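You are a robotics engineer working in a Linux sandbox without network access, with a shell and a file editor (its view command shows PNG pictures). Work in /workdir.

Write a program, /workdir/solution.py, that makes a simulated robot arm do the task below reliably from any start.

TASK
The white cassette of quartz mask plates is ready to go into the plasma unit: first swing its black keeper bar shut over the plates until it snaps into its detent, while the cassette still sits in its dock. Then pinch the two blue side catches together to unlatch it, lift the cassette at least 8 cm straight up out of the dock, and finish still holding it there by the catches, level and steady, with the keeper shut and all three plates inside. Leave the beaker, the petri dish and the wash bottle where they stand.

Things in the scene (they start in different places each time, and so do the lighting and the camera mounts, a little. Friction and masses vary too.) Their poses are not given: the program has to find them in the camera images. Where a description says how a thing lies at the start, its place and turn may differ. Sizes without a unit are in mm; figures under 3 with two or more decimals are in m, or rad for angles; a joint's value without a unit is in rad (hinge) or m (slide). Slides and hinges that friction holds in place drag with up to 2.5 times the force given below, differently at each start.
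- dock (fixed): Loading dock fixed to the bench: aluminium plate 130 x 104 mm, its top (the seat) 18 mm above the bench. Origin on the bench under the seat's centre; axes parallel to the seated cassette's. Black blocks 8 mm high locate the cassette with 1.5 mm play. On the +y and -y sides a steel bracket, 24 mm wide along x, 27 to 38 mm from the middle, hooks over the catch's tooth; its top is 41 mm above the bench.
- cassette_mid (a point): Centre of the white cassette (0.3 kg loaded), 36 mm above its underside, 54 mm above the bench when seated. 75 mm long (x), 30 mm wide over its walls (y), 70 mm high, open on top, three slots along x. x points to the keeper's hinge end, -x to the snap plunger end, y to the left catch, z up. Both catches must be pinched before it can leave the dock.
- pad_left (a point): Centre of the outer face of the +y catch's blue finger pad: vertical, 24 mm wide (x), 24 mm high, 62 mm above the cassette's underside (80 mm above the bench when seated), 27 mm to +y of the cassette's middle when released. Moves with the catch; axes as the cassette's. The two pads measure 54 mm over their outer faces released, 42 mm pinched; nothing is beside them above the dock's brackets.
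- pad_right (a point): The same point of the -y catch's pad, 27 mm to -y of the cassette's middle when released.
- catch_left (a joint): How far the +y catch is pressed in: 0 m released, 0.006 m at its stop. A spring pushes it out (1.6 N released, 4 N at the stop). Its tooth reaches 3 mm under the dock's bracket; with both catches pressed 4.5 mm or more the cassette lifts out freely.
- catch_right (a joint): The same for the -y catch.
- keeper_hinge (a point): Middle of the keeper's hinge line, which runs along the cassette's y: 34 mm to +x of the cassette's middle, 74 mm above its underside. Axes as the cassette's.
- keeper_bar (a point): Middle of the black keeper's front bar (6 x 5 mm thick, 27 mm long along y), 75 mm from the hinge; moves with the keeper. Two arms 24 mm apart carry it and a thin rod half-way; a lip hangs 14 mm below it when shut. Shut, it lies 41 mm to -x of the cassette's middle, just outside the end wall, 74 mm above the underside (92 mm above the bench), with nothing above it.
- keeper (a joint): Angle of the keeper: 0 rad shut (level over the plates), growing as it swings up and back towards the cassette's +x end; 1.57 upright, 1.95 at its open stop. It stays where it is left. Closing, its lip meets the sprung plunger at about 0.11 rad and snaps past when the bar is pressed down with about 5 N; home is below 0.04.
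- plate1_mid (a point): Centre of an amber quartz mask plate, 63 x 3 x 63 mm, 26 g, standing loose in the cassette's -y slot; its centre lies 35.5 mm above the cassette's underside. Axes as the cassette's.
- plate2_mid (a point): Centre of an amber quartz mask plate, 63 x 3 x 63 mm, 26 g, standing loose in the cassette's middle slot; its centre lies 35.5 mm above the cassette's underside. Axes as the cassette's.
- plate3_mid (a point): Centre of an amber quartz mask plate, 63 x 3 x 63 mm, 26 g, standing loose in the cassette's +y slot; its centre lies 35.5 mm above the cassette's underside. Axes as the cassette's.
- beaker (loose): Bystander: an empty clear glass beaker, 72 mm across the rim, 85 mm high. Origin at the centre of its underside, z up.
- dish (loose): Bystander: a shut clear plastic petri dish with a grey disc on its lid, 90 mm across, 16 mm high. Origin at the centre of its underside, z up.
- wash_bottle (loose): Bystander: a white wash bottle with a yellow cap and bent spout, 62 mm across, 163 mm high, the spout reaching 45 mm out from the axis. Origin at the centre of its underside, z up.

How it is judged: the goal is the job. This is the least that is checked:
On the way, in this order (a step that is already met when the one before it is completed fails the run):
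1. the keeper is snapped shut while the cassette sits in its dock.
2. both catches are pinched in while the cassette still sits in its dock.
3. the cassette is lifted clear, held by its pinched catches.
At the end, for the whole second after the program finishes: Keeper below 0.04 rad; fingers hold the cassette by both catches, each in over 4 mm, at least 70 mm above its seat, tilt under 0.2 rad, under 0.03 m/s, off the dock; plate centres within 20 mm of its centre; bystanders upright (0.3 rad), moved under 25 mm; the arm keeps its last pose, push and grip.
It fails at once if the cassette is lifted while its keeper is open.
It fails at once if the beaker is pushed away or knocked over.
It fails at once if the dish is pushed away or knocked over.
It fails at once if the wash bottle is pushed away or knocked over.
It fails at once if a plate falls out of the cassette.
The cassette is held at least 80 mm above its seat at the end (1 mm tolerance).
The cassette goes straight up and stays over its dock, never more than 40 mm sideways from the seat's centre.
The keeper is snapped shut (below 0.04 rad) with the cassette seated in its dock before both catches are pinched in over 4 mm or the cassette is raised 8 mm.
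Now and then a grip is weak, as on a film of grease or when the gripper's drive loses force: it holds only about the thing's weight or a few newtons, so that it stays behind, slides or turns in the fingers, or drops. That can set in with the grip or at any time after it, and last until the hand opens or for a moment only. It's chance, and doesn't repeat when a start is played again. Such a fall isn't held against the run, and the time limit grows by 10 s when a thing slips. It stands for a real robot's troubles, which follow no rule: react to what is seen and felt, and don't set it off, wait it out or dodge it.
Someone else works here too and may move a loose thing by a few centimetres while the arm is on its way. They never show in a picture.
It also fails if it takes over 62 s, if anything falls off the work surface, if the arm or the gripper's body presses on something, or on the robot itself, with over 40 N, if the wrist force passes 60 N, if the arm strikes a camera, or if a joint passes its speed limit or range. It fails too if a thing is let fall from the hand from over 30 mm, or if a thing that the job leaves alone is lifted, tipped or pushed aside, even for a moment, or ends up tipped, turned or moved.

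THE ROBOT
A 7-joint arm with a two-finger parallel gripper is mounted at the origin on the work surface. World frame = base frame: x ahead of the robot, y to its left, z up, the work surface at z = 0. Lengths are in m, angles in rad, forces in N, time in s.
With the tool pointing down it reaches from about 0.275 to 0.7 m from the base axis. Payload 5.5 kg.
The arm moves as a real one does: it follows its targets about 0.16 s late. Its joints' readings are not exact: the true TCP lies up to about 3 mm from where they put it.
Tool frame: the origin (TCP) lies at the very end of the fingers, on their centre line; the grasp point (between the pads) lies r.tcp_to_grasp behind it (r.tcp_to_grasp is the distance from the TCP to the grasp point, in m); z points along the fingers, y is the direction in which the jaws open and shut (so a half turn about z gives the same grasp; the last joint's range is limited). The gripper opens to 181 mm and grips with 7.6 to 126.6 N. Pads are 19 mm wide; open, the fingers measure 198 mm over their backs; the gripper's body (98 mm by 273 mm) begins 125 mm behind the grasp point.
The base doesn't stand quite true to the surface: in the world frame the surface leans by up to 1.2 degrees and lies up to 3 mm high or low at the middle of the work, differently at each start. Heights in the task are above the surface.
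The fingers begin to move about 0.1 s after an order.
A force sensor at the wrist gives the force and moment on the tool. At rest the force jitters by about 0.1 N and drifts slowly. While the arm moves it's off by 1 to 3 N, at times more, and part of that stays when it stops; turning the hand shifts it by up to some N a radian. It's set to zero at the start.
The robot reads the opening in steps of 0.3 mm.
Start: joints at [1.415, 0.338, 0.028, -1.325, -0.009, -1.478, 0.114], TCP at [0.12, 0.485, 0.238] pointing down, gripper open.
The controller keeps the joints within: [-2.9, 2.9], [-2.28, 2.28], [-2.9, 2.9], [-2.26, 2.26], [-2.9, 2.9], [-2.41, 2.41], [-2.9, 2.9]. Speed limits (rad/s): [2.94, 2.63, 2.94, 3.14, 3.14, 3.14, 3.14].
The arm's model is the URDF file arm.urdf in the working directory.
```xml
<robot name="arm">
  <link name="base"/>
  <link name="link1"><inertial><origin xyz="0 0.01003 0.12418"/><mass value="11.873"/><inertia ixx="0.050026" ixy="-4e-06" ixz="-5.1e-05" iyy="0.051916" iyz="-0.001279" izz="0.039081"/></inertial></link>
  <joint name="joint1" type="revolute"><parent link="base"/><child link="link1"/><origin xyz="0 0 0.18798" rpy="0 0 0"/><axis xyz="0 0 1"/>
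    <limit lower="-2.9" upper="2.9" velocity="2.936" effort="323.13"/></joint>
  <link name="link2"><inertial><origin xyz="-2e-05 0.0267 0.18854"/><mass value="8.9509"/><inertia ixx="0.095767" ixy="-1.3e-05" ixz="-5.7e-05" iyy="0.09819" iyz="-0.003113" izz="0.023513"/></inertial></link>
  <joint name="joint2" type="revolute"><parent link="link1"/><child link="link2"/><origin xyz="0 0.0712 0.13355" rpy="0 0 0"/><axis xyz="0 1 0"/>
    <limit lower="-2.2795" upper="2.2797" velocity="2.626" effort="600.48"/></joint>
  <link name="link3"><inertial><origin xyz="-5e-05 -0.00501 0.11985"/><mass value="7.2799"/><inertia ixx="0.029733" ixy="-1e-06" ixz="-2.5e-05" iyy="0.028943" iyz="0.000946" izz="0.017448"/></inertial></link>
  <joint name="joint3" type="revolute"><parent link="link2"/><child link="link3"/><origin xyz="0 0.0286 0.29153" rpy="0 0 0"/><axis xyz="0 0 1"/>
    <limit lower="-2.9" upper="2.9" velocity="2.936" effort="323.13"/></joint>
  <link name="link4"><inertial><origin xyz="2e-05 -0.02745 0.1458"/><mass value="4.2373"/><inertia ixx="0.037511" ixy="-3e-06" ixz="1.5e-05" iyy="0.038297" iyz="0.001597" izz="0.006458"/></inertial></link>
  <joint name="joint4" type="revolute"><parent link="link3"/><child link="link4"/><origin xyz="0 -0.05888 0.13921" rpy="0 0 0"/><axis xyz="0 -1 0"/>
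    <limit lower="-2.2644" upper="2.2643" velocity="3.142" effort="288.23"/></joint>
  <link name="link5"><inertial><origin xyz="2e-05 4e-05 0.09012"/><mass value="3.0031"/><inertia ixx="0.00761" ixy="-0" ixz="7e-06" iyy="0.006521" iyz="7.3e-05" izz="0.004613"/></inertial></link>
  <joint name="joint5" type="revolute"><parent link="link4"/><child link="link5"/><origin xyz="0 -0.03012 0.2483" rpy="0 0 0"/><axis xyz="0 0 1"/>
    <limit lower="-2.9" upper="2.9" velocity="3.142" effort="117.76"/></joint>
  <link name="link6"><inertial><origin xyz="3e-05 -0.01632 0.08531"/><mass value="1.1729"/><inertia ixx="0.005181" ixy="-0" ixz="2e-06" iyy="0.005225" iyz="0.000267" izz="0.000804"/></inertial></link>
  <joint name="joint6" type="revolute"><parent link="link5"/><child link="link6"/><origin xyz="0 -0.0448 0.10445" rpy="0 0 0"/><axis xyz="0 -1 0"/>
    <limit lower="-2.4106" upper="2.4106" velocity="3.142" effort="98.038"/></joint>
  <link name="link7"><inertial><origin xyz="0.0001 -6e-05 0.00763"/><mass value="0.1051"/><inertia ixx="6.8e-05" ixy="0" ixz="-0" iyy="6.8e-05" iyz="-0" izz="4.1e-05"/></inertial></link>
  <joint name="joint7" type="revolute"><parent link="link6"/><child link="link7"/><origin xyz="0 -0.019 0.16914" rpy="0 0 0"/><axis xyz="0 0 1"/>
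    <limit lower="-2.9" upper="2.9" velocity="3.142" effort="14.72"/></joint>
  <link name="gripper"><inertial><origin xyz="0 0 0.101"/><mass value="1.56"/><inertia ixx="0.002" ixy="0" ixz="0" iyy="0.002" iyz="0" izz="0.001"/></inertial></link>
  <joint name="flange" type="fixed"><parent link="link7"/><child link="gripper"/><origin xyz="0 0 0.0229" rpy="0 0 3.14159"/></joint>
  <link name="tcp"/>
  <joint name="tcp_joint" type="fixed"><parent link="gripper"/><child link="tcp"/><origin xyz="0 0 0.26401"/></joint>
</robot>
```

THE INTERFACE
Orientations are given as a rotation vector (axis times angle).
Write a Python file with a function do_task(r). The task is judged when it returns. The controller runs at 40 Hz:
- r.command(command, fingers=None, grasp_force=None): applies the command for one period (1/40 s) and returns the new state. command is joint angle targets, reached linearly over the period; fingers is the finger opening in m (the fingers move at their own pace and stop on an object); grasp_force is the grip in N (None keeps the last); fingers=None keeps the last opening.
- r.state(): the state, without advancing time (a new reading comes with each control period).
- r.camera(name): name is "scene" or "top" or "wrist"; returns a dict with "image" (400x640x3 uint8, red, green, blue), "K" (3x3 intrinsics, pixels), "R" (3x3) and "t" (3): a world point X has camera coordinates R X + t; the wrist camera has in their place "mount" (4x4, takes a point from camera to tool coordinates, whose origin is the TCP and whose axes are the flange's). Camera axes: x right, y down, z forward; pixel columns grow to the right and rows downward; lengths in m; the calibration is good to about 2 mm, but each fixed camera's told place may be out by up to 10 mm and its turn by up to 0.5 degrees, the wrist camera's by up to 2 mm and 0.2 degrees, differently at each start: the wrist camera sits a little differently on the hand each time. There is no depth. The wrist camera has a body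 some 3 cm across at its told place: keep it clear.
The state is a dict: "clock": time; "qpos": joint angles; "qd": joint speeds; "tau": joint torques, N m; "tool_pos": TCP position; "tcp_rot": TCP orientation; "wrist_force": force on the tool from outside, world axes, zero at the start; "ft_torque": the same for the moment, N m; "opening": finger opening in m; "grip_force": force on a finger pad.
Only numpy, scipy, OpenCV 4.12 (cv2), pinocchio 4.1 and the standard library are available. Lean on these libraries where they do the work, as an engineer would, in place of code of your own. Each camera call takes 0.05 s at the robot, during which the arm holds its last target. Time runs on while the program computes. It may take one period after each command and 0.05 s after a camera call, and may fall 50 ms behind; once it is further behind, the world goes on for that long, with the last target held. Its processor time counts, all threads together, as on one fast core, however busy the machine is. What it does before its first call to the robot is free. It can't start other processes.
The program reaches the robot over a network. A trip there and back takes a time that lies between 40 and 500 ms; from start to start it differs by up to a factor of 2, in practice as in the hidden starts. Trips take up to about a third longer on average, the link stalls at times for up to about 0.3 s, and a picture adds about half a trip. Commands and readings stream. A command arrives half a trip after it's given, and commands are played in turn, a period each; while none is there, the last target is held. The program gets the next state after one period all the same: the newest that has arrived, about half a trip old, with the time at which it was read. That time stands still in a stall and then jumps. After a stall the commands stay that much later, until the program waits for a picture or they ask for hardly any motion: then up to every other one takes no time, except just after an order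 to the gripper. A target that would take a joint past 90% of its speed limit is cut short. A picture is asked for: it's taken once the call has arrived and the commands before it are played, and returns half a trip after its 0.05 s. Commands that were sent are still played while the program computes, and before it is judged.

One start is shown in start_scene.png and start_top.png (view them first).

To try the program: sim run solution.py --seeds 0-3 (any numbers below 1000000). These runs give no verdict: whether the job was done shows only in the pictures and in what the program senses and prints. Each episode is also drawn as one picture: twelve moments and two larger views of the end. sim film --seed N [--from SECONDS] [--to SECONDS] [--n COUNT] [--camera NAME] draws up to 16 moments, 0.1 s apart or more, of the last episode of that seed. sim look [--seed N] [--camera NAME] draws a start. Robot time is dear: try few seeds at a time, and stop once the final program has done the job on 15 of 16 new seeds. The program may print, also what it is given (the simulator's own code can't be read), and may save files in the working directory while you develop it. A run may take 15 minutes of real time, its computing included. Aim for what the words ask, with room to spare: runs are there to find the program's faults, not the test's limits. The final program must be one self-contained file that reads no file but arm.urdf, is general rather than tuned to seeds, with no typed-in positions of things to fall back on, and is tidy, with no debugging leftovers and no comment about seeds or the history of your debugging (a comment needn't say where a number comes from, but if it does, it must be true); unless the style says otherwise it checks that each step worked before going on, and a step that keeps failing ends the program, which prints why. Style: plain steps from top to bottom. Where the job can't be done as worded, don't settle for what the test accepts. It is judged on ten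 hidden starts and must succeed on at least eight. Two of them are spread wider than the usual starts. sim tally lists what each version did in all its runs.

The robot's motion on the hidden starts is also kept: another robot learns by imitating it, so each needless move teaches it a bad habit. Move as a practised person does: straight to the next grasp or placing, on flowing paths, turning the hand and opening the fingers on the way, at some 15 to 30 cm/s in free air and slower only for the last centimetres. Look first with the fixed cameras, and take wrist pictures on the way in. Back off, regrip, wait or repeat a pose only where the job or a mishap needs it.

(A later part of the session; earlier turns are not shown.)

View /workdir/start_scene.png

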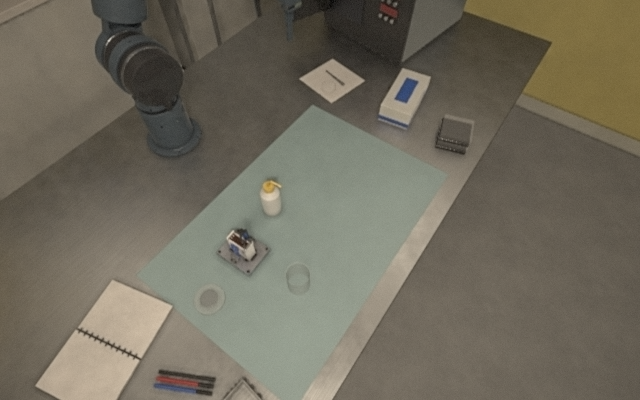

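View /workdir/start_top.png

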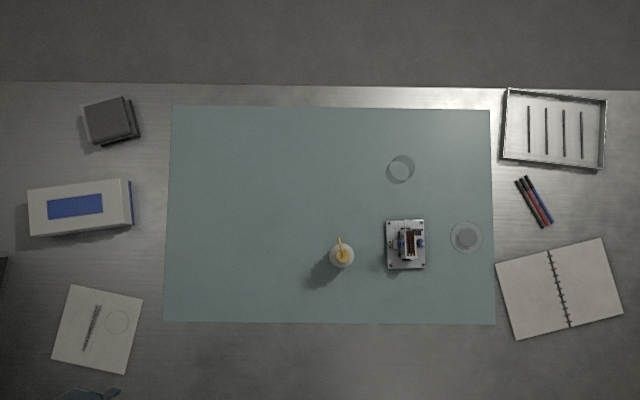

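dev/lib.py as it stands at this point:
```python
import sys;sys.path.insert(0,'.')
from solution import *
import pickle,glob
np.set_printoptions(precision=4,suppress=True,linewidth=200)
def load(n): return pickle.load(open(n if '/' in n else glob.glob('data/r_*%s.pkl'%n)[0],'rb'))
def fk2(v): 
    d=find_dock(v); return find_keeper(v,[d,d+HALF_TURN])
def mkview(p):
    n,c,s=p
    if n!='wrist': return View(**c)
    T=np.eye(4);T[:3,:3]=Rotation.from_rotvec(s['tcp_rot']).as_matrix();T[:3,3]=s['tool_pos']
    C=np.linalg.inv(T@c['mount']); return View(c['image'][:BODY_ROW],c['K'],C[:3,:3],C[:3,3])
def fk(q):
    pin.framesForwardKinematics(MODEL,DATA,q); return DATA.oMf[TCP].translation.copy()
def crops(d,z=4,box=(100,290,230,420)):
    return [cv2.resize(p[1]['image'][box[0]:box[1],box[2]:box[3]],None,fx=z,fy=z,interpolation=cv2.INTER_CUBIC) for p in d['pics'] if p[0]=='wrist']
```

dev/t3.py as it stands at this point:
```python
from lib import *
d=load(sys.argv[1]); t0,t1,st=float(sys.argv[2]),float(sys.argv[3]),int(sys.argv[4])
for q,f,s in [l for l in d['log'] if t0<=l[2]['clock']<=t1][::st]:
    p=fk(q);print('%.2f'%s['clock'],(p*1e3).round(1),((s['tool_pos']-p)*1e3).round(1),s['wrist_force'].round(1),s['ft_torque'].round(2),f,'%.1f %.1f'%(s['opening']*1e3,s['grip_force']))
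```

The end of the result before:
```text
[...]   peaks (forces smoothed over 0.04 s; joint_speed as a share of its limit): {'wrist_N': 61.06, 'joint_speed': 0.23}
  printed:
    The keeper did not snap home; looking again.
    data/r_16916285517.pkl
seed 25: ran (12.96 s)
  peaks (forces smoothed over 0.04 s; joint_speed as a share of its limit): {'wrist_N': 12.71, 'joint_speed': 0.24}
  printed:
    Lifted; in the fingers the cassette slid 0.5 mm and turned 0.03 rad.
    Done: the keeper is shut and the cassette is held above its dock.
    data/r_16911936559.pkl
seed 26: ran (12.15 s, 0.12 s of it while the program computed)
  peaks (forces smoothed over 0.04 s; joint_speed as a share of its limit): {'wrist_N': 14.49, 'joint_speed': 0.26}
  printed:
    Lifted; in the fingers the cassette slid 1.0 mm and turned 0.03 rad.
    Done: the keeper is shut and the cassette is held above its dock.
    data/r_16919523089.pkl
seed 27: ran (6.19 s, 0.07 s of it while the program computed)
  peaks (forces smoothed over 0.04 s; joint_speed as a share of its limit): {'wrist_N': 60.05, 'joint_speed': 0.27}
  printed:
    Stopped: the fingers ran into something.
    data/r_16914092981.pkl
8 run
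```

```bash
cd /workdir; cat > dev/t12.py <<'E'
from lib import *
rows=[]
for n in sys.argv[1:]:
    d=load(n);row=[]
    for p in d['pics'][:3]:
        v=mkview(p);dock,a=fk2(v);print(n,p[0],dock,a,pushing_pose(dock,0,0)[2])
        u=v.pixels(place(dock,[0,0,.07]))[0].astype(int);h=35 if p[0]=='top' else 70
        row.append(cv2.resize(p[1]['image'][u[1]-h:u[1]+h,u[0]-h:u[0]+h],(500,500),interpolation=cv2.INTER_CUBIC))
    rows.append(np.hstack((row+[0*row[0]]*3)[:3]))
cv2.imwrite('pics/z.png',np.vstack(rows)[...,::-1])
E
python dev/t12.py 5517 2981; python dev/t3.py 5517 3.8 12 4; echo; python dev/t3.py 2981 3.8 7 3
```

View /workdir/pics/z.png

```text
5517 top [ 0.4688  0.0765 -0.0021  0.0124] 1.44 0.09235963441968285
5517 wrist [ 0.4807  0.0671 -0.0031  0.0118] 1.44 0.09141659665439045
2981 top [ 0.6599 -0.1675 -0.0004 -0.2096] 1.08 0.09411286384549794
2981 wrist [ 0.6584 -0.1638 -0.001  -0.2125] 1.1099999999999999 0.0935262789521629
3.81 [535.3  67.7 159.5] [-5.4 -0.1 25.1] [-1.2 -0.3 -1.3] [-0.1   0.11 -0.  ] None 7.3 0.0
3.91 [530.3  67.7 152.7] [ 7.2  0.4 24.2] [1.5 0.2 0.7] [-0.01 -0.15 -0.01] None 3.6 0.0
4.01 [519.5  67.6 152.2] [18.   0.5 15.1] [ 0.4  0.2 -0.5] [ 0.01 -0.05 -0.  ] None 3.0 0.0
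4.10 [507.7  67.4 154.2] [25.7 -0.1  3.6] [ 0.4  0.7 -0.4] [ 0.01 -0.09 -0.  ] None 3.0 0.0
4.21 [495.9  67.3 155.8] [27.7 -2.1 -6.3] [ 0.1  0.1 -1.3] [-0.04 -0.06 -0.  ] None 3.0 0.0
4.31 [484.5  67.1 153.8] [28.7 -3.  -4.5] [ 0.   0.1 -1.1] [-0.05 -0.16 -0.  ] None 3.0 0.3
4.39 [473.8  67.  148.6] [30.7 -3.1  2.9] [-0.4  0.7 -0.3] [ 0.   -0.16 -0.01] None 3.0 0.3
4.51 [463.7  66.9 142.2] [28.4 -3.1 10.4] [ 1.   0.3 -0.1] [-0.01 -0.21 -0.  ] None 3.0 0.3
4.61 [454.7  66.8 134.5] [26.6 -3.2 15.1] [0.5 0.7 0. ] [-0.   -0.22 -0.02] None 3.0 0.4
4.71 [447.9  66.7 124.8] [22.8 -3.3 19.4] [ 0.5  1.  -0.6] [ 0.02 -0.25 -0.02] None 3.0 0.4
4.81 [443.5  66.7 113.8] [17.8 -3.5 23.5] [ 1.6  0.8 -1.5] [ 0.12 -0.59 -0.02] None 3.0 1.1
4.90 [441.1  66.6 105. ] [13.6 -3.3 24.8] [ 5.   0.9 -3.9] [ 0.12 -1.61 -0.03] None 3.0 2.8
5.01 [440.6  66.6 102.7] [ 8.2 -3.1 16.6] [ 7.5  1.3 -3.1] [ 0.15 -2.08 -0.02] None 3.0 3.7
5.11 [440.6  66.6 102.6] [ 5.  -3.   8.2] [ 9.5  1.  -3.7] [ 0.13 -2.85 -0.01] None 3.0 5.1
5.21 [440.6  66.6 102.6] [ 3.8 -2.8  4. ] [10.4  0.8 -2.7] [ 0.04 -3.08 -0.03] None 3.0 5.4
5.29 [440.6  66.6 102.6] [ 3.7 -2.7  2.8] [ 9.8  0.3 -1.9] [-0.03 -2.79 -0.03] None 3.0 4.9
5.41 [440.6  66.6 102.5] [ 3.7 -2.7  2.4] [ 9.3 -0.  -1.6] [-0.06 -2.6  -0.01] None 3.0 4.6
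5.51 [440.6  66.6 102.3] [ 3.7 -2.7  2.5] [ 8.9  0.2 -1.7] [-0.03 -2.55 -0.01] None 3.0 4.5
5.61 [440.6  66.6 102.2] [ 3.7 -2.7  2.5] [ 8.7  0.1 -1.7] [-0.05 -2.49 -0.01] None 3.0 4.4
5.70 [440.6  66.6 102. ] [ 3.6 -2.7  2.4] [ 8.9  0.2 -1.9] [-0.03 -2.53 -0.01] None 3.0 4.4
5.81 [440.6  66.6 101.6] [ 3.6 -2.7  2.5] [ 9.   0.2 -1.6] [-0.02 -2.54 -0.02] None 3.0 4.5
5.91 [440.6  66.6 101.5] [ 3.5 -2.7  2.4] [ 8.5  0.3 -1.5] [-0.01 -2.47 -0.02] None 3.0 4.3
6.01 [440.6  66.6 101.2] [ 3.5 -2.7  2.4] [ 8.6  0.1 -1.5] [-0.   -2.44 -0.01] None 3.0 4.3
6.11 [440.6  66.6 101. ] [ 3.5 -2.7  2.4] [ 8.5 -0.1 -1.3] [ 0.01 -2.41 -0.03] None 3.0 4.3
6.21 [440.6  66.6 100.8] [ 3.5 -2.7  2.4] [ 8.2 -0.2 -1.4] [ 0.02 -2.37  0.  ] None 3.0 4.2
6.31 [440.6  66.6 100.5] [ 3.4 -2.7  2.4] [ 8.2 -0.  -1.3] [ 0.01 -2.33  0.  ] None 3.0 4.1
6.40 [440.6  66.6 100.3] [ 3.4 -2.7  2.4] [ 8.  -0.1 -1.1] [ 0.02 -2.31  0.  ] None 3.0 4.1
6.51 [440.6  66.6 100. ] [ 3.4 -2.7  2.4] [ 7.7  0.1 -1.1] [ 0.05 -2.27 -0.01] None 3.0 4.0
6.60 [440.6  66.6  99.8] [ 3.4 -2.7  2.5] [ 7.9  0.1 -1.1] [ 0.04 -2.23 -0.02] None 3.0 4.0
6.71 [440.6  66.6  99.5] [ 3.3 -2.7  2.4] [ 7.7  0.1 -0.9] [ 0.06 -2.21 -0.01] None 3.0 3.9
6.81 [440.6  66.6  99.2] [ 3.3 -2.7  2.4] [ 7.5  0.1 -1.2] [ 0.05 -2.18 -0.  ] None 3.0 3.8
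6.91 [440.6  66.6  99. ] [ 3.3 -2.7  2.4] [ 7.7  0.1 -1. ] [ 0.07 -2.14 -0.01] None 3.0 3.8
7.01 [440.6  66.6  98.7] [ 3.3 -2.7  2.4] [ 7.2  0.2 -0.9] [ 0.07 -2.12 -0.01] None 3.0 3.7
7.11 [440.6  66.6  98.5] [ 3.2 -2.7  2.4] [ 7.3  0.3 -0.7] [ 0.08 -2.09 -0.01] None 3.0 3.7
7.21 [440.6  66.6  98.3] [ 3.2 -2.7  2.4] [ 7.3  0.2 -0.8] [ 0.07 -2.06 -0.01] None 3.0 3.6
7.31 [440.6  66.6  98. ] [ 3.2 -2.7  2.4] [ 7.2  0.3 -0.8] [ 0.08 -2.01 -0.  ] None 3.0 3.6
7.41 [440.6  66.6  97.7] [ 3.2 -2.7  2.4] [ 7.1  0.4 -0.8] [ 0.09 -2.   -0.02] None 3.0 3.5
7.51 [440.6  66.6  97.5] [ 3.2 -2.7  2.4] [ 7.   0.4 -0.7] [ 0.1  -1.98 -0.02] None 3.0 3.5
7.59 [440.6  66.6  97.2] [ 3.1 -2.7  2.5] [ 6.8  0.5 -0.5] [ 0.11 -1.96 -0.01] None 3.0 3.4
7.71 [440.6  66.6  97. ] [ 3.1 -2.7  2.4] [ 6.8  0.3 -0.5] [ 0.11 -1.92 -0.01] None 3.0 3.4
7.79 [440.6  66.6  96.7] [ 3.1 -2.7  2.5] [ 6.6  0.7 -0.6] [ 0.11 -1.9  -0.02] None 3.0 3.4
7.91 [440.6  66.6  96.4] [ 3.1 -2.7  2.4] [ 6.7  0.6 -0.6] [ 0.13 -1.9  -0.02] None 3.0 3.3
8.01 [440.6  66.6  96.1] [ 3.1 -2.7  2.4] [ 6.7  0.6 -0.5] [ 0.13 -1.87 -0.01] None 3.0 3.3
8.11 [440.6  66.6  95.9] [ 3.1 -2.7  2.4] [ 6.6  0.6 -0.4] [ 0.14 -1.87 -0.02] None 3.0 3.3
8.20 [440.6  66.6  95.6] [ 3.1 -2.7  2.4] [ 6.6  0.7 -0.6] [ 0.14 -1.83 -0.01] None 3.0 3.2
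8.31 [440.6  66.6  95.3] [ 3.  -2.7  2.4] [ 6.2  0.6 -0.3] [ 0.15 -1.8  -0.02] None 3.0 3.2
8.41 [440.6  66.6  95.1] [ 3.  -2.7  2.4] [ 6.2  0.8 -0.4] [ 0.16 -1.79 -0.02] None 3.0 3.2
8.51 [440.6  66.6  94.8] [ 3.  -2.7  2.4] [ 6.1  1.  -0.3] [ 0.15 -1.76 -0.02] None 3.0 3.1
8.61 [440.6  66.6  94.5] [ 3.  -2.7  2.4] [ 6.1  0.9 -0.2] [ 0.16 -1.74 -0.01] None 3.0 3.1
8.71 [440.6  66.6  94.3] [ 3.  -2.7  2.4] [ 6.3  0.8 -0.2] [ 0.18 -1.74 -0.02] None 3.0 3.1
8.81 [440.6  66.6  94. ] [ 3.  -2.7  2.4] [ 6.4  0.8 -0.3] [ 0.15 -1.71 -0.02] None 3.0 3.0
8.90 [440.6  66.6  93.7] [ 3.  -2.7  2.4] [ 6.4  0.7 -0.2] [ 0.16 -1.7  -0.02] None 3.0 3.0
9.01 [440.6  66.6  93.4] [ 3.  -2.7  2.4] [6.3 0.9 0. ] [ 0.18 -1.68 -0.02] None 3.0 3.0
9.11 [440.6  66.6  93.1] [ 2.9 -2.7  2.4] [6.2 0.9 0.2] [ 0.19 -1.67 -0.02] None 3.0 3.0
9.21 [440.6  66.6  92.9] [ 2.9 -2.7  2.4] [5.9 0.7 2. ] [ 0.19 -1.57 -0.01] None 3.0 2.8
9.31 [440.6  66.6  92.7] [ 2.9 -2.7  2.4] [5.5 1.  3.5] [ 0.18 -1.44 -0.03] None 3.0 2.6
9.41 [440.6  66.6  92.5] [ 3.  -2.7  2.5] [5.  0.9 5.5] [ 0.18 -1.31 -0.03] None 3.0 2.4
9.51 [440.6  66.6  92.2] [ 2.9 -2.7  2.4] [5.2 0.7 5.4] [ 0.14 -1.38 -0.02] None 3.0 2.6
9.61 [440.6  66.6  92. ] [ 2.9 -2.7  2.4] [5.2 0.6 5.3] [ 0.1  -1.37 -0.02] None 3.0 2.6
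9.71 [440.6  66.6  91.8] [ 2.9 -2.7  2.4] [5.  0.5 5.8] [ 0.09 -1.37 -0.02] None 3.0 2.5
9.81 [440.6  66.6  91.5] [ 2.9 -2.7  2.4] [5.  0.6 5.2] [ 0.06 -1.38 -0.03] None 3.0 2.6
9.91 [440.6  66.6  91.3] [ 2.9 -2.7  2.4] [5.2 0.7 5.1] [ 0.05 -1.4  -0.03] None 3.0 2.6
10.01 [440.6  66.6  91.1] [ 2.9 -2.7  2.4] [5.2 0.8 5.5] [ 0.03 -1.38 -0.03] None 3.0 2.6
10.11 [440.6  66.6  90.8] [ 2.9 -2.7  2.4] [5.2 0.5 5.4] [ 0.02 -1.39  0.  ] None 3.0 2.6
10.21 [440.6  66.6  90.6] [ 2.9 -2.7  2.4] [4.9 0.4 6. ] [ 0.03 -1.39 -0.03] None 3.0 2.6
10.31 [440.6  66.6  90.3] [ 2.9 -2.7  2.4] [4.8 0.4 5.7] [ 0.02 -1.38 -0.03] None 3.0 2.6
10.41 [440.6  66.6  90.1] [ 2.9 -2.7  2.4] [5.1 0.5 5.3] [ 0.01 -1.4  -0.02] None 3.0 2.6
10.51 [440.6  66.6  89.9] [ 2.9 -2.7  2.4] [5.  0.3 5.7] [ 0.01 -1.4  -0.02] None 3.0 2.6
10.61 [440.6  66.6  89.6] [ 2.9 -2.7  2.4] [4.9 0.4 5.6] [ 0.01 -1.38 -0.01] None 3.0 2.6
10.70 [440.6  66.6  89.4] [ 2.9 -2.7  2.4] [5.1 0.2 5.5] [ 0.01 -1.4  -0.02] None 3.0 2.6
10.80 [440.6  66.6  89.2] [ 2.9 -2.7  2.4] [5.1 0.3 5.8] [ 0.01 -1.4  -0.02] None 3.0 2.6
10.91 [440.6  66.6  88.9] [ 2.9 -2.6  2.4] [5.2 0.4 5.8] [ 0.01 -1.37 -0.02] None 3.0 2.6
11.01 [440.6  66.6  88.7] [ 2.9 -2.6  2.4] [5.2 0.6 5.7] [ 0.02 -1.4  -0.02] None 3.0 2.6
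11.11 [440.6  66.6  88.8] [ 2.9 -2.6  2.1] [5.3 0.6 5.7] [ 0.01 -1.39 -0.02] None 3.0 2.6
11.21 [440.6  66.6  94.1] [ 2.9 -2.6 -3.4] [5.2 0.5 5.5] [-0.01 -1.37 -0.02] None 3.0 2.6
11.31 [440.6  66.6 107.4] [  2.9  -2.6 -16.7] [5.3 0.4 6.3] [ 0.01 -1.42 -0.02] None 3.0 2.7
11.41 [440.6  66.6 122.4] [  1.8  -2.9 -31.6] [18.7  2.3 -1.2] [ 0.53 -5.36 -0.04] None 3.0 9.7
11.51 [440.6  66.6 137.4] [  1.5  -3.2 -40.6] [26.1  2.5 -4.7] [ 0.7  -7.41 -0.04] None 3.0 13.2
11.59 [440.6  66.6 152.4] [  2.8  -3.1 -45.1] [31.3  1.1 -9.4] [ 0.07 -8.91 -0.05] None 3.0 15.8

3.80 [ 672.4 -170.1  204.4] [-9.6 11.7  1.7] [-0.5 -1.6  0.4] [-0.08  0.13 -0.02] None 100.0 0.0
3.88 [ 672.6 -170.2  204.4] [-5.1  6.1  0.7] [-0.1 -0.4 -0.2] [-0.05  0.13 -0.01] None 100.0 0.0
3.95 [ 672.6 -170.2  204.4] [-2.7  2.8  0.5] [-0.6 -0.6 -0.6] [-0.04  0.19 -0.  ] None 100.0 0.0
4.17 [ 672.6 -170.2  204.4] [-0.3  0.7  1.9] [-0.5  0.   0.2] [ 0.02  0.18 -0.01] 0.003 100.0 0.0
4.24 [ 673.9 -170.1  203.1] [-1.4  0.4  3. ] [-0.8  0.1  0.1] [0.01 0.19 0.  ] None 100.0 0.0
4.32 [ 678.  -169.7  198.1] [-5.4 -0.2  7.5] [-1.1 -0.   0.2] [0.01 0.21 0.  ] None 98.5 0.0
4.39 [ 682.4 -169.4  189.9] [-9.1 -0.8 14.9] [-0.9  0.4  0.4] [ 0.04  0.23 -0.01] None 86.6 0.0
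4.47 [ 684.2 -169.4  181. ] [-9.4 -1.2 21.3] [-0.5  0.1  1.2] [0.02 0.17 0.  ] None 71.1 0.0
4.50 [ 685.1 -169.6  172. ] [-9.6 -1.2 28. ] [-1.8  0.3  1.5] [ 0.03  0.28 -0.01] None 63.8 0.0
4.50 [ 685.8 -169.8  163.3] [-10.3  -1.1  36.8] [-1.8  0.3  1.5] [ 0.03  0.28 -0.01] None 63.8 0.0
4.69 [ 684.2 -169.4  157.1] [ 1.  -2.5 25.8] [ 0.1 -0.7 -1.1] [ 0.    0.11 -0.01] None 22.2 0.0
4.76 [ 678.3 -168.1  155.7] [ 6.9 -3.1 23.4] [-0.8 -0.4 -0.4] [ 0.04  0.23 -0.  ] None 9.1 0.0
4.84 [ 669.8 -166.3  156.2] [16.5 -4.5 17.7] [-0.6  0.1  1.1] [0.02 0.16 0.  ] None 4.0 0.0
4.92 [ 661.4 -164.5  155. ] [24.8 -5.8 12.3] [-0.  -0.1  1. ] [ 0.02  0.13 -0.  ] None 3.3 0.0
4.99 [ 653.4 -162.8  151.5] [29.9 -6.7  8.6] [ 0.3 -0.4 -0.1] [0.01 0.1  0.  ] None 3.0 0.0
5.07 [ 646.  -161.2  146.8] [31.2 -7.1  6.6] [-0.3 -0.  -0.8] [ 0.03  0.12 -0.  ] None 3.0 0.0
5.14 [ 638.9 -159.6  141.5] [30.9 -7.3  9. ] [-0.1  0.1 -1.2] [ 0.1  -0.    0.01] None 3.0 0.2
5.22 [ 632.4 -158.2  135.6] [30.4 -7.5 14.9] [ 0.1  0.1 -0.1] [-0.01 -0.03 -0.  ] None 3.0 0.3
5.29 [ 627.2 -157.1  128.5] [28.6 -7.3 20.8] [ 1.2  0.8 -0.4] [ 0.12 -0.22  0.01] None 3.0 0.7
5.37 [ 623.4 -156.3  120.5] [25.1 -6.7 25.7] [ 2.6  0.5 -2.3] [ 0.19 -0.67  0.01] None 3.0 1.6
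5.44 [ 620.9 -155.7  112.3] [20.8 -6.  29.1] [ 6.1  0.3 -5.9] [ 0.12 -1.85  0.01] None 3.0 3.4
5.52 [ 619.5 -155.4  106.7] [16.6 -5.1 29.3] [12.1 -0.5 -9.4] [ 0.02 -3.55  0.02] None 3.0 6.2
5.59 [ 619.5 -155.4  116.7] [12.  -4.2 13.1] [15.9 -0.6 -9.2] [-0.01 -4.59  0.02] None 3.0 8.1
5.67 [ 619.5 -155.4  131.7] [ 9.  -3.6 -7.1] [18.6  0.2 -8. ] [ 0.05 -5.3   0.01] None 3.0 9.6
5.74 [ 619.5 -155.4  136.7] [  6.8  -3.2 -17.2] [17.1  0.8 -6.4] [ 0.24 -5.08  0.01] None 3.0 9.6
```

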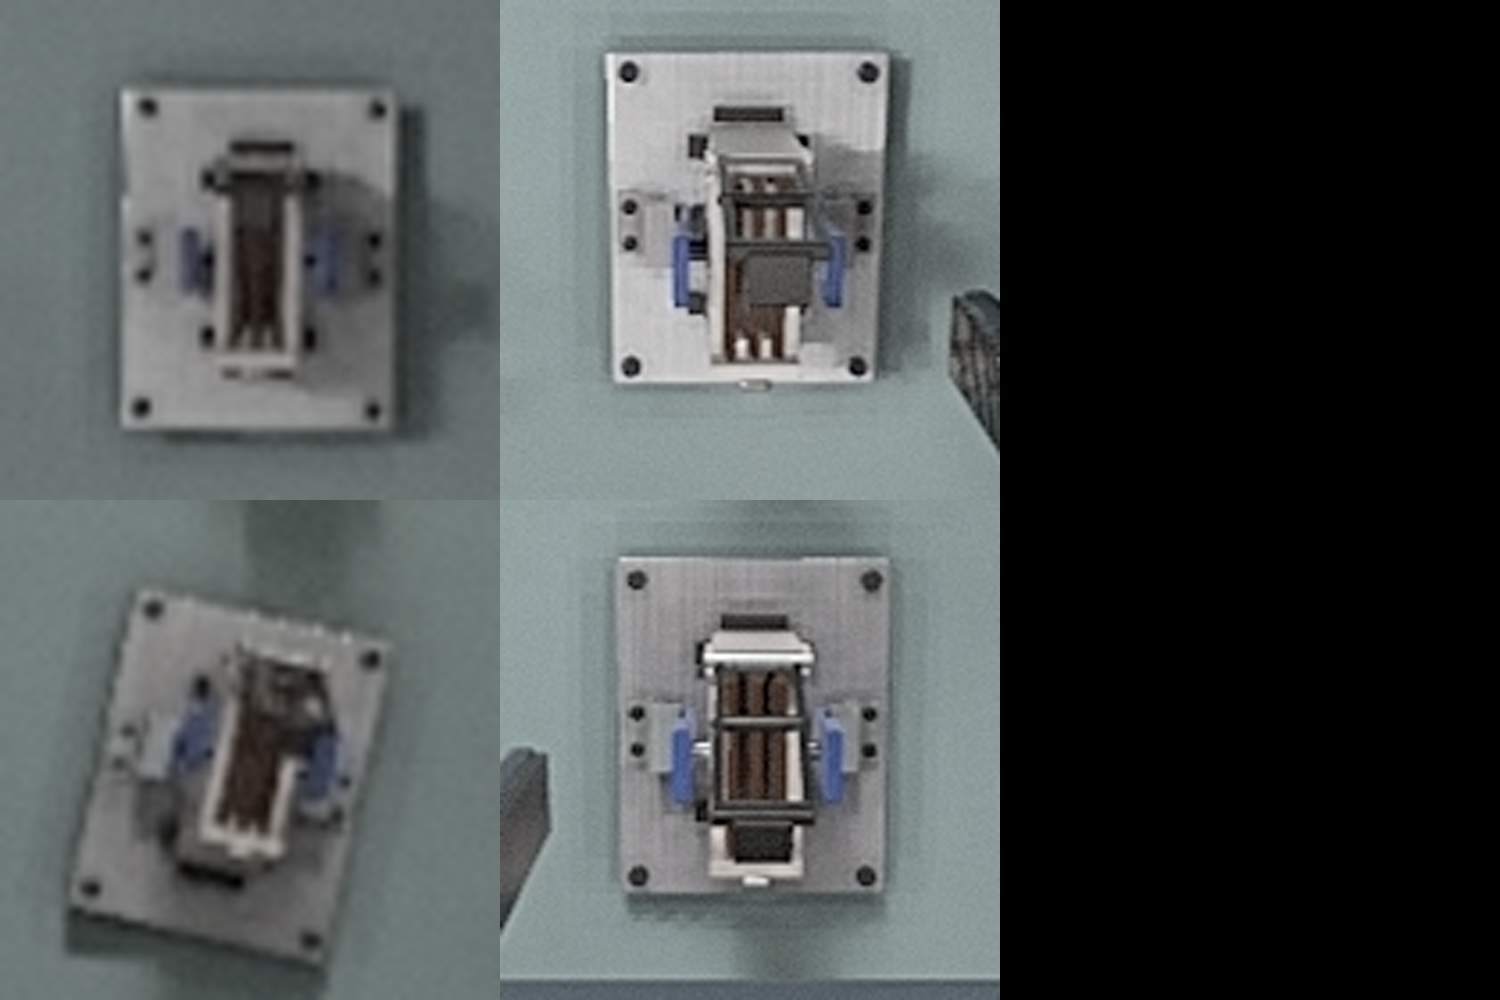

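```bash
cd /workdir; cat > dev/t13.py <<'E'
from lib import *
PH=[1.5,1.3,1.2,1.1,1.0,.9,.8,.7,.5,.3]
print(' '*22,PH)
for f in sorted(glob.glob('data/r_*'))[int(sys.argv[1]):]:
    d=load(f);p=d['pics'][1];v=mkview(p);dock,a=fk2(v);Rz=Rotation.from_euler('z',dock[3])
    L=[l for l in d['log'] if l[2]['clock']>p[2]['clock']]
    e=next((i for i,l in enumerate(L) if l[1] and l[1]>.05),len(L));L=L[:e]
    op=L[-1][2]['opening']
    A=Rz.inv().apply(np.array([l[2]['tool_pos'] for l in L])-dock[:3])-HINGE; C=Rz.inv().apply(np.array([fk(l[0]) for l in L])-dock[:3])-HINGE
    F=Rz.inv().apply(np.array([l[2]['wrist_force'] for l in L]));F-=F[0]
    def pol(X):
        ph=np.arctan2(X[:,2],-X[:,0]);k=ph.argmax();m=np.minimum.accumulate(ph[k:])[::-1];return np.interp(PH,m,np.hypot(X[k:,0],X[k:,2])[::-1]*1e3-75,right=np.nan)
    k=len(L)-np.argmax(F[::-1,2]<2)
    print(f[-8:-4],'op%2.0f a%.2f l%.2f'%(op*1e3,a,entry_lean(dock,a)),pol(A).round(0),'ymax %.1f Fx %.1f zc %.1f'%(A[30:,1][abs(A[30:,1]).argmax()]*1e3,F[:,0].max(),A[:,2].min()*1e3),dock[:2].round(3))
print('cmd',' '*16,pol(C).round(0))
E
python dev/t13.py 2
```

```text
                       [1.5, 1.3, 1.2, 1.1, 1.0, 0.9, 0.8, 0.7, 0.5, 0.3]
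7366 op16 a1.65 l0.00 [-17. -17. -18. -18. -18. -18. -18. -18. -19. -18.] ymax -2.8 Fx 1.8 zc 0.4 [ 0.468 -0.011]
8847 op16 a1.89 l0.04 [-19. -19. -19. -19. -19. -19. -19. -19. -19. -18.] ymax 2.1 Fx 2.7 zc 0.6 [0.572 0.195]
7666 op16 a1.62 l0.00 [-20. -20. -20. -20. -20. -20. -20. -20. -20. -18.] ymax -1.5 Fx 3.5 zc 2.3 [0.538 0.031]
6548 op16 a1.20 l0.00 [-20. -23. -23. -22. -22. -22. -22. -22. -21. -20.] ymax -4.0 Fx 3.8 zc 1.3 [0.575 0.071]
1520 op16 a1.29 l0.00 [-24. -23. -22. -21. -21. -22. -22. -22. -21. -20.] ymax -4.1 Fx 3.6 zc 0.4 [ 0.601 -0.021]
5269 op16 a1.35 l0.18 [-21. -19. -18. -18. -18. -18. -18. -18. -18. -17.] ymax -4.9 Fx 2.9 zc 3.0 [0.693 0.024]
9247 op16 a1.65 l0.00 [-20. -20. -20. -20. -20. -20. -20. -20. -20. -19.] ymax -3.8 Fx 2.0 zc -0.2 [0.527 0.049]
3109 op16 a1.23 l0.00 [-21. -23. -23. -22. -22. -21. -21. -21. -20. -19.] ymax -0.7 Fx 1.5 zc 0.3 [0.575 0.011]
6326 op16 a1.50 l0.00 [-20. -20. -20. -20. -20. -20. -20. -20. -20. -19.] ymax -2.9 Fx 1.7 zc 1.2 [0.437 0.037]
8304 op16 a1.35 l0.00 [-21. -21. -20. -20. -20. -20. -20. -20. -20. -18.] ymax -0.8 Fx 2.0 zc 1.2 [0.427 0.105]
7434 op16 a1.65 l0.18 [-17. -17. -18. -18. -18. -18. -18. -17. -17. -17.] ymax -2.9 Fx 2.6 zc 1.7 [ 0.678 -0.055]
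6467 op16 a1.17 l0.00 [-19. -23. -23. -22. -22. -22. -22. -22. -22. -20.] ymax -3.8 Fx 1.7 zc 1.8 [ 0.6   -0.068]
3588 op16 a1.23 l0.00 [-21. -23. -23. -22. -22. -22. -22. -22. -22. -20.] ymax -3.9 Fx 1.5 zc 0.1 [0.585 0.055]
8291 op16 a1.59 l0.00 [-21. -21. -21. -21. -21. -21. -21. -21. -21. -20.] ymax -4.2 Fx 5.0 zc -7.1 [ 0.59  -0.009]
6301 op16 a1.23 l0.00 [-21. -23. -23. -22. -22. -22. -22. -22. -22. -20.] ymax -3.9 Fx 1.5 zc 0.1 [0.585 0.055]
0554 op16 a1.83 l0.12 [-19. -20. -20. -20. -20. -20. -20. -20. -20. -19.] ymax 4.3 Fx 1.8 zc 0.6 [0.637 0.064]
5641 op16 a1.71 l0.00 [-17. -18. -18. -18. -19. -19. -19. -19. -19. -19.] ymax -2.7 Fx 1.4 zc -1.3 [0.461 0.03 ]
1924 op16 a1.80 l0.06 [-20. -20. -20. -20. -20. -20. -20. -20. -19. -18.] ymax 1.0 Fx 1.6 zc 0.4 [ 0.594 -0.158]
9982 op16 a1.56 l0.00 [-20. -20. -20. -20. -20. -20. -20. -20. -20. -19.] ymax -4.2 Fx 6.5 zc -7.5 [0.59  0.055]
2826 op 3 a1.23 l0.00 [-14. -11.  -9.  -7.  -7.  -6.  -5.  -4.  -3.  -2.] ymax -4.2 Fx 1.6 zc -0.2 [0.585 0.055]
1205 op 3 a1.59 l0.00 [-12.  -8.  -7.  -6.  -5.  -5.  -4.  -3.  -2.  -1.] ymax -4.4 Fx 1.5 zc 2.3 [ 0.59  -0.009]
9296 op 3 a1.56 l0.00 [-11.  -7.  -6.  -5.  -5.  -4.  -3.  -2.  -2.  -1.] ymax -4.4 Fx 2.4 zc 0.6 [0.59  0.055]
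0487 op 3 a1.71 l0.00 [-9. -6. -5. -4. -3. -3. -2. -1. -1. -0.] ymax -2.8 Fx 1.4 zc -0.5 [0.461 0.03 ]
8298 op 3 a1.56 l0.00 [-12.  -8.  -6.  -5.  -3.  -3.  -3.  -1.  -0.   0.] ymax 2.1 Fx 2.2 zc 1.7 [ 0.435 -0.036]
9100 op 3 a1.20 l0.00 [-12. -11.  -9.  -7.  -6.  -5.  -4.  -3.  -2.  -0.] ymax -1.3 Fx 6.4 zc 2.0 [0.548 0.037]
2887 op 3 a1.68 l0.00 [-11.  -8.  -7.  -6.  -6.  -5.  -4.  -4.  -3.  -3.] ymax -3.9 Fx 2.1 zc -0.0 [0.593 0.128]
4822 op 3 a1.74 l0.00 [-12.  -9.  -7.  -7.  -6.  -5.  -5.  -4.  -3.  -2.] ymax -3.9 Fx 7.4 zc 1.6 [0.571 0.042]
6559 op 3 a1.47 l0.00 [-13.  -8.  -6.  -6.  -5.  -4.  -3.  -2.  -1.  -0.] ymax -2.8 Fx 2.3 zc 1.5 [ 0.55  -0.073]
2981 op 3 a1.11 l0.10 [  2. -12. -11.  -8.  -6.  -5.  -4.  -3.  -3.  -3.] ymax -1.7 Fx 19.4 zc 26.7 [ 0.658 -0.164]
5517 op 3 a1.44 l0.00 [-14.  -9.  -7.  -6.  -5.  -4.  -3.  -3.  -2.  -2.] ymax -3.7 Fx 46.3 zc 1.7 [0.481 0.067]
3089 op 3 a1.32 l0.00 [-13.  -6.  -4.  -3.  -3.  -2.  -1.  -0.   0.   0.] ymax -1.4 Fx 1.9 zc 2.7 [ 0.435 -0.044]
cmd                  [-10.  -6.  -4.  -3.  -3.  -2.  -1.  -0.   1.   0.]
```

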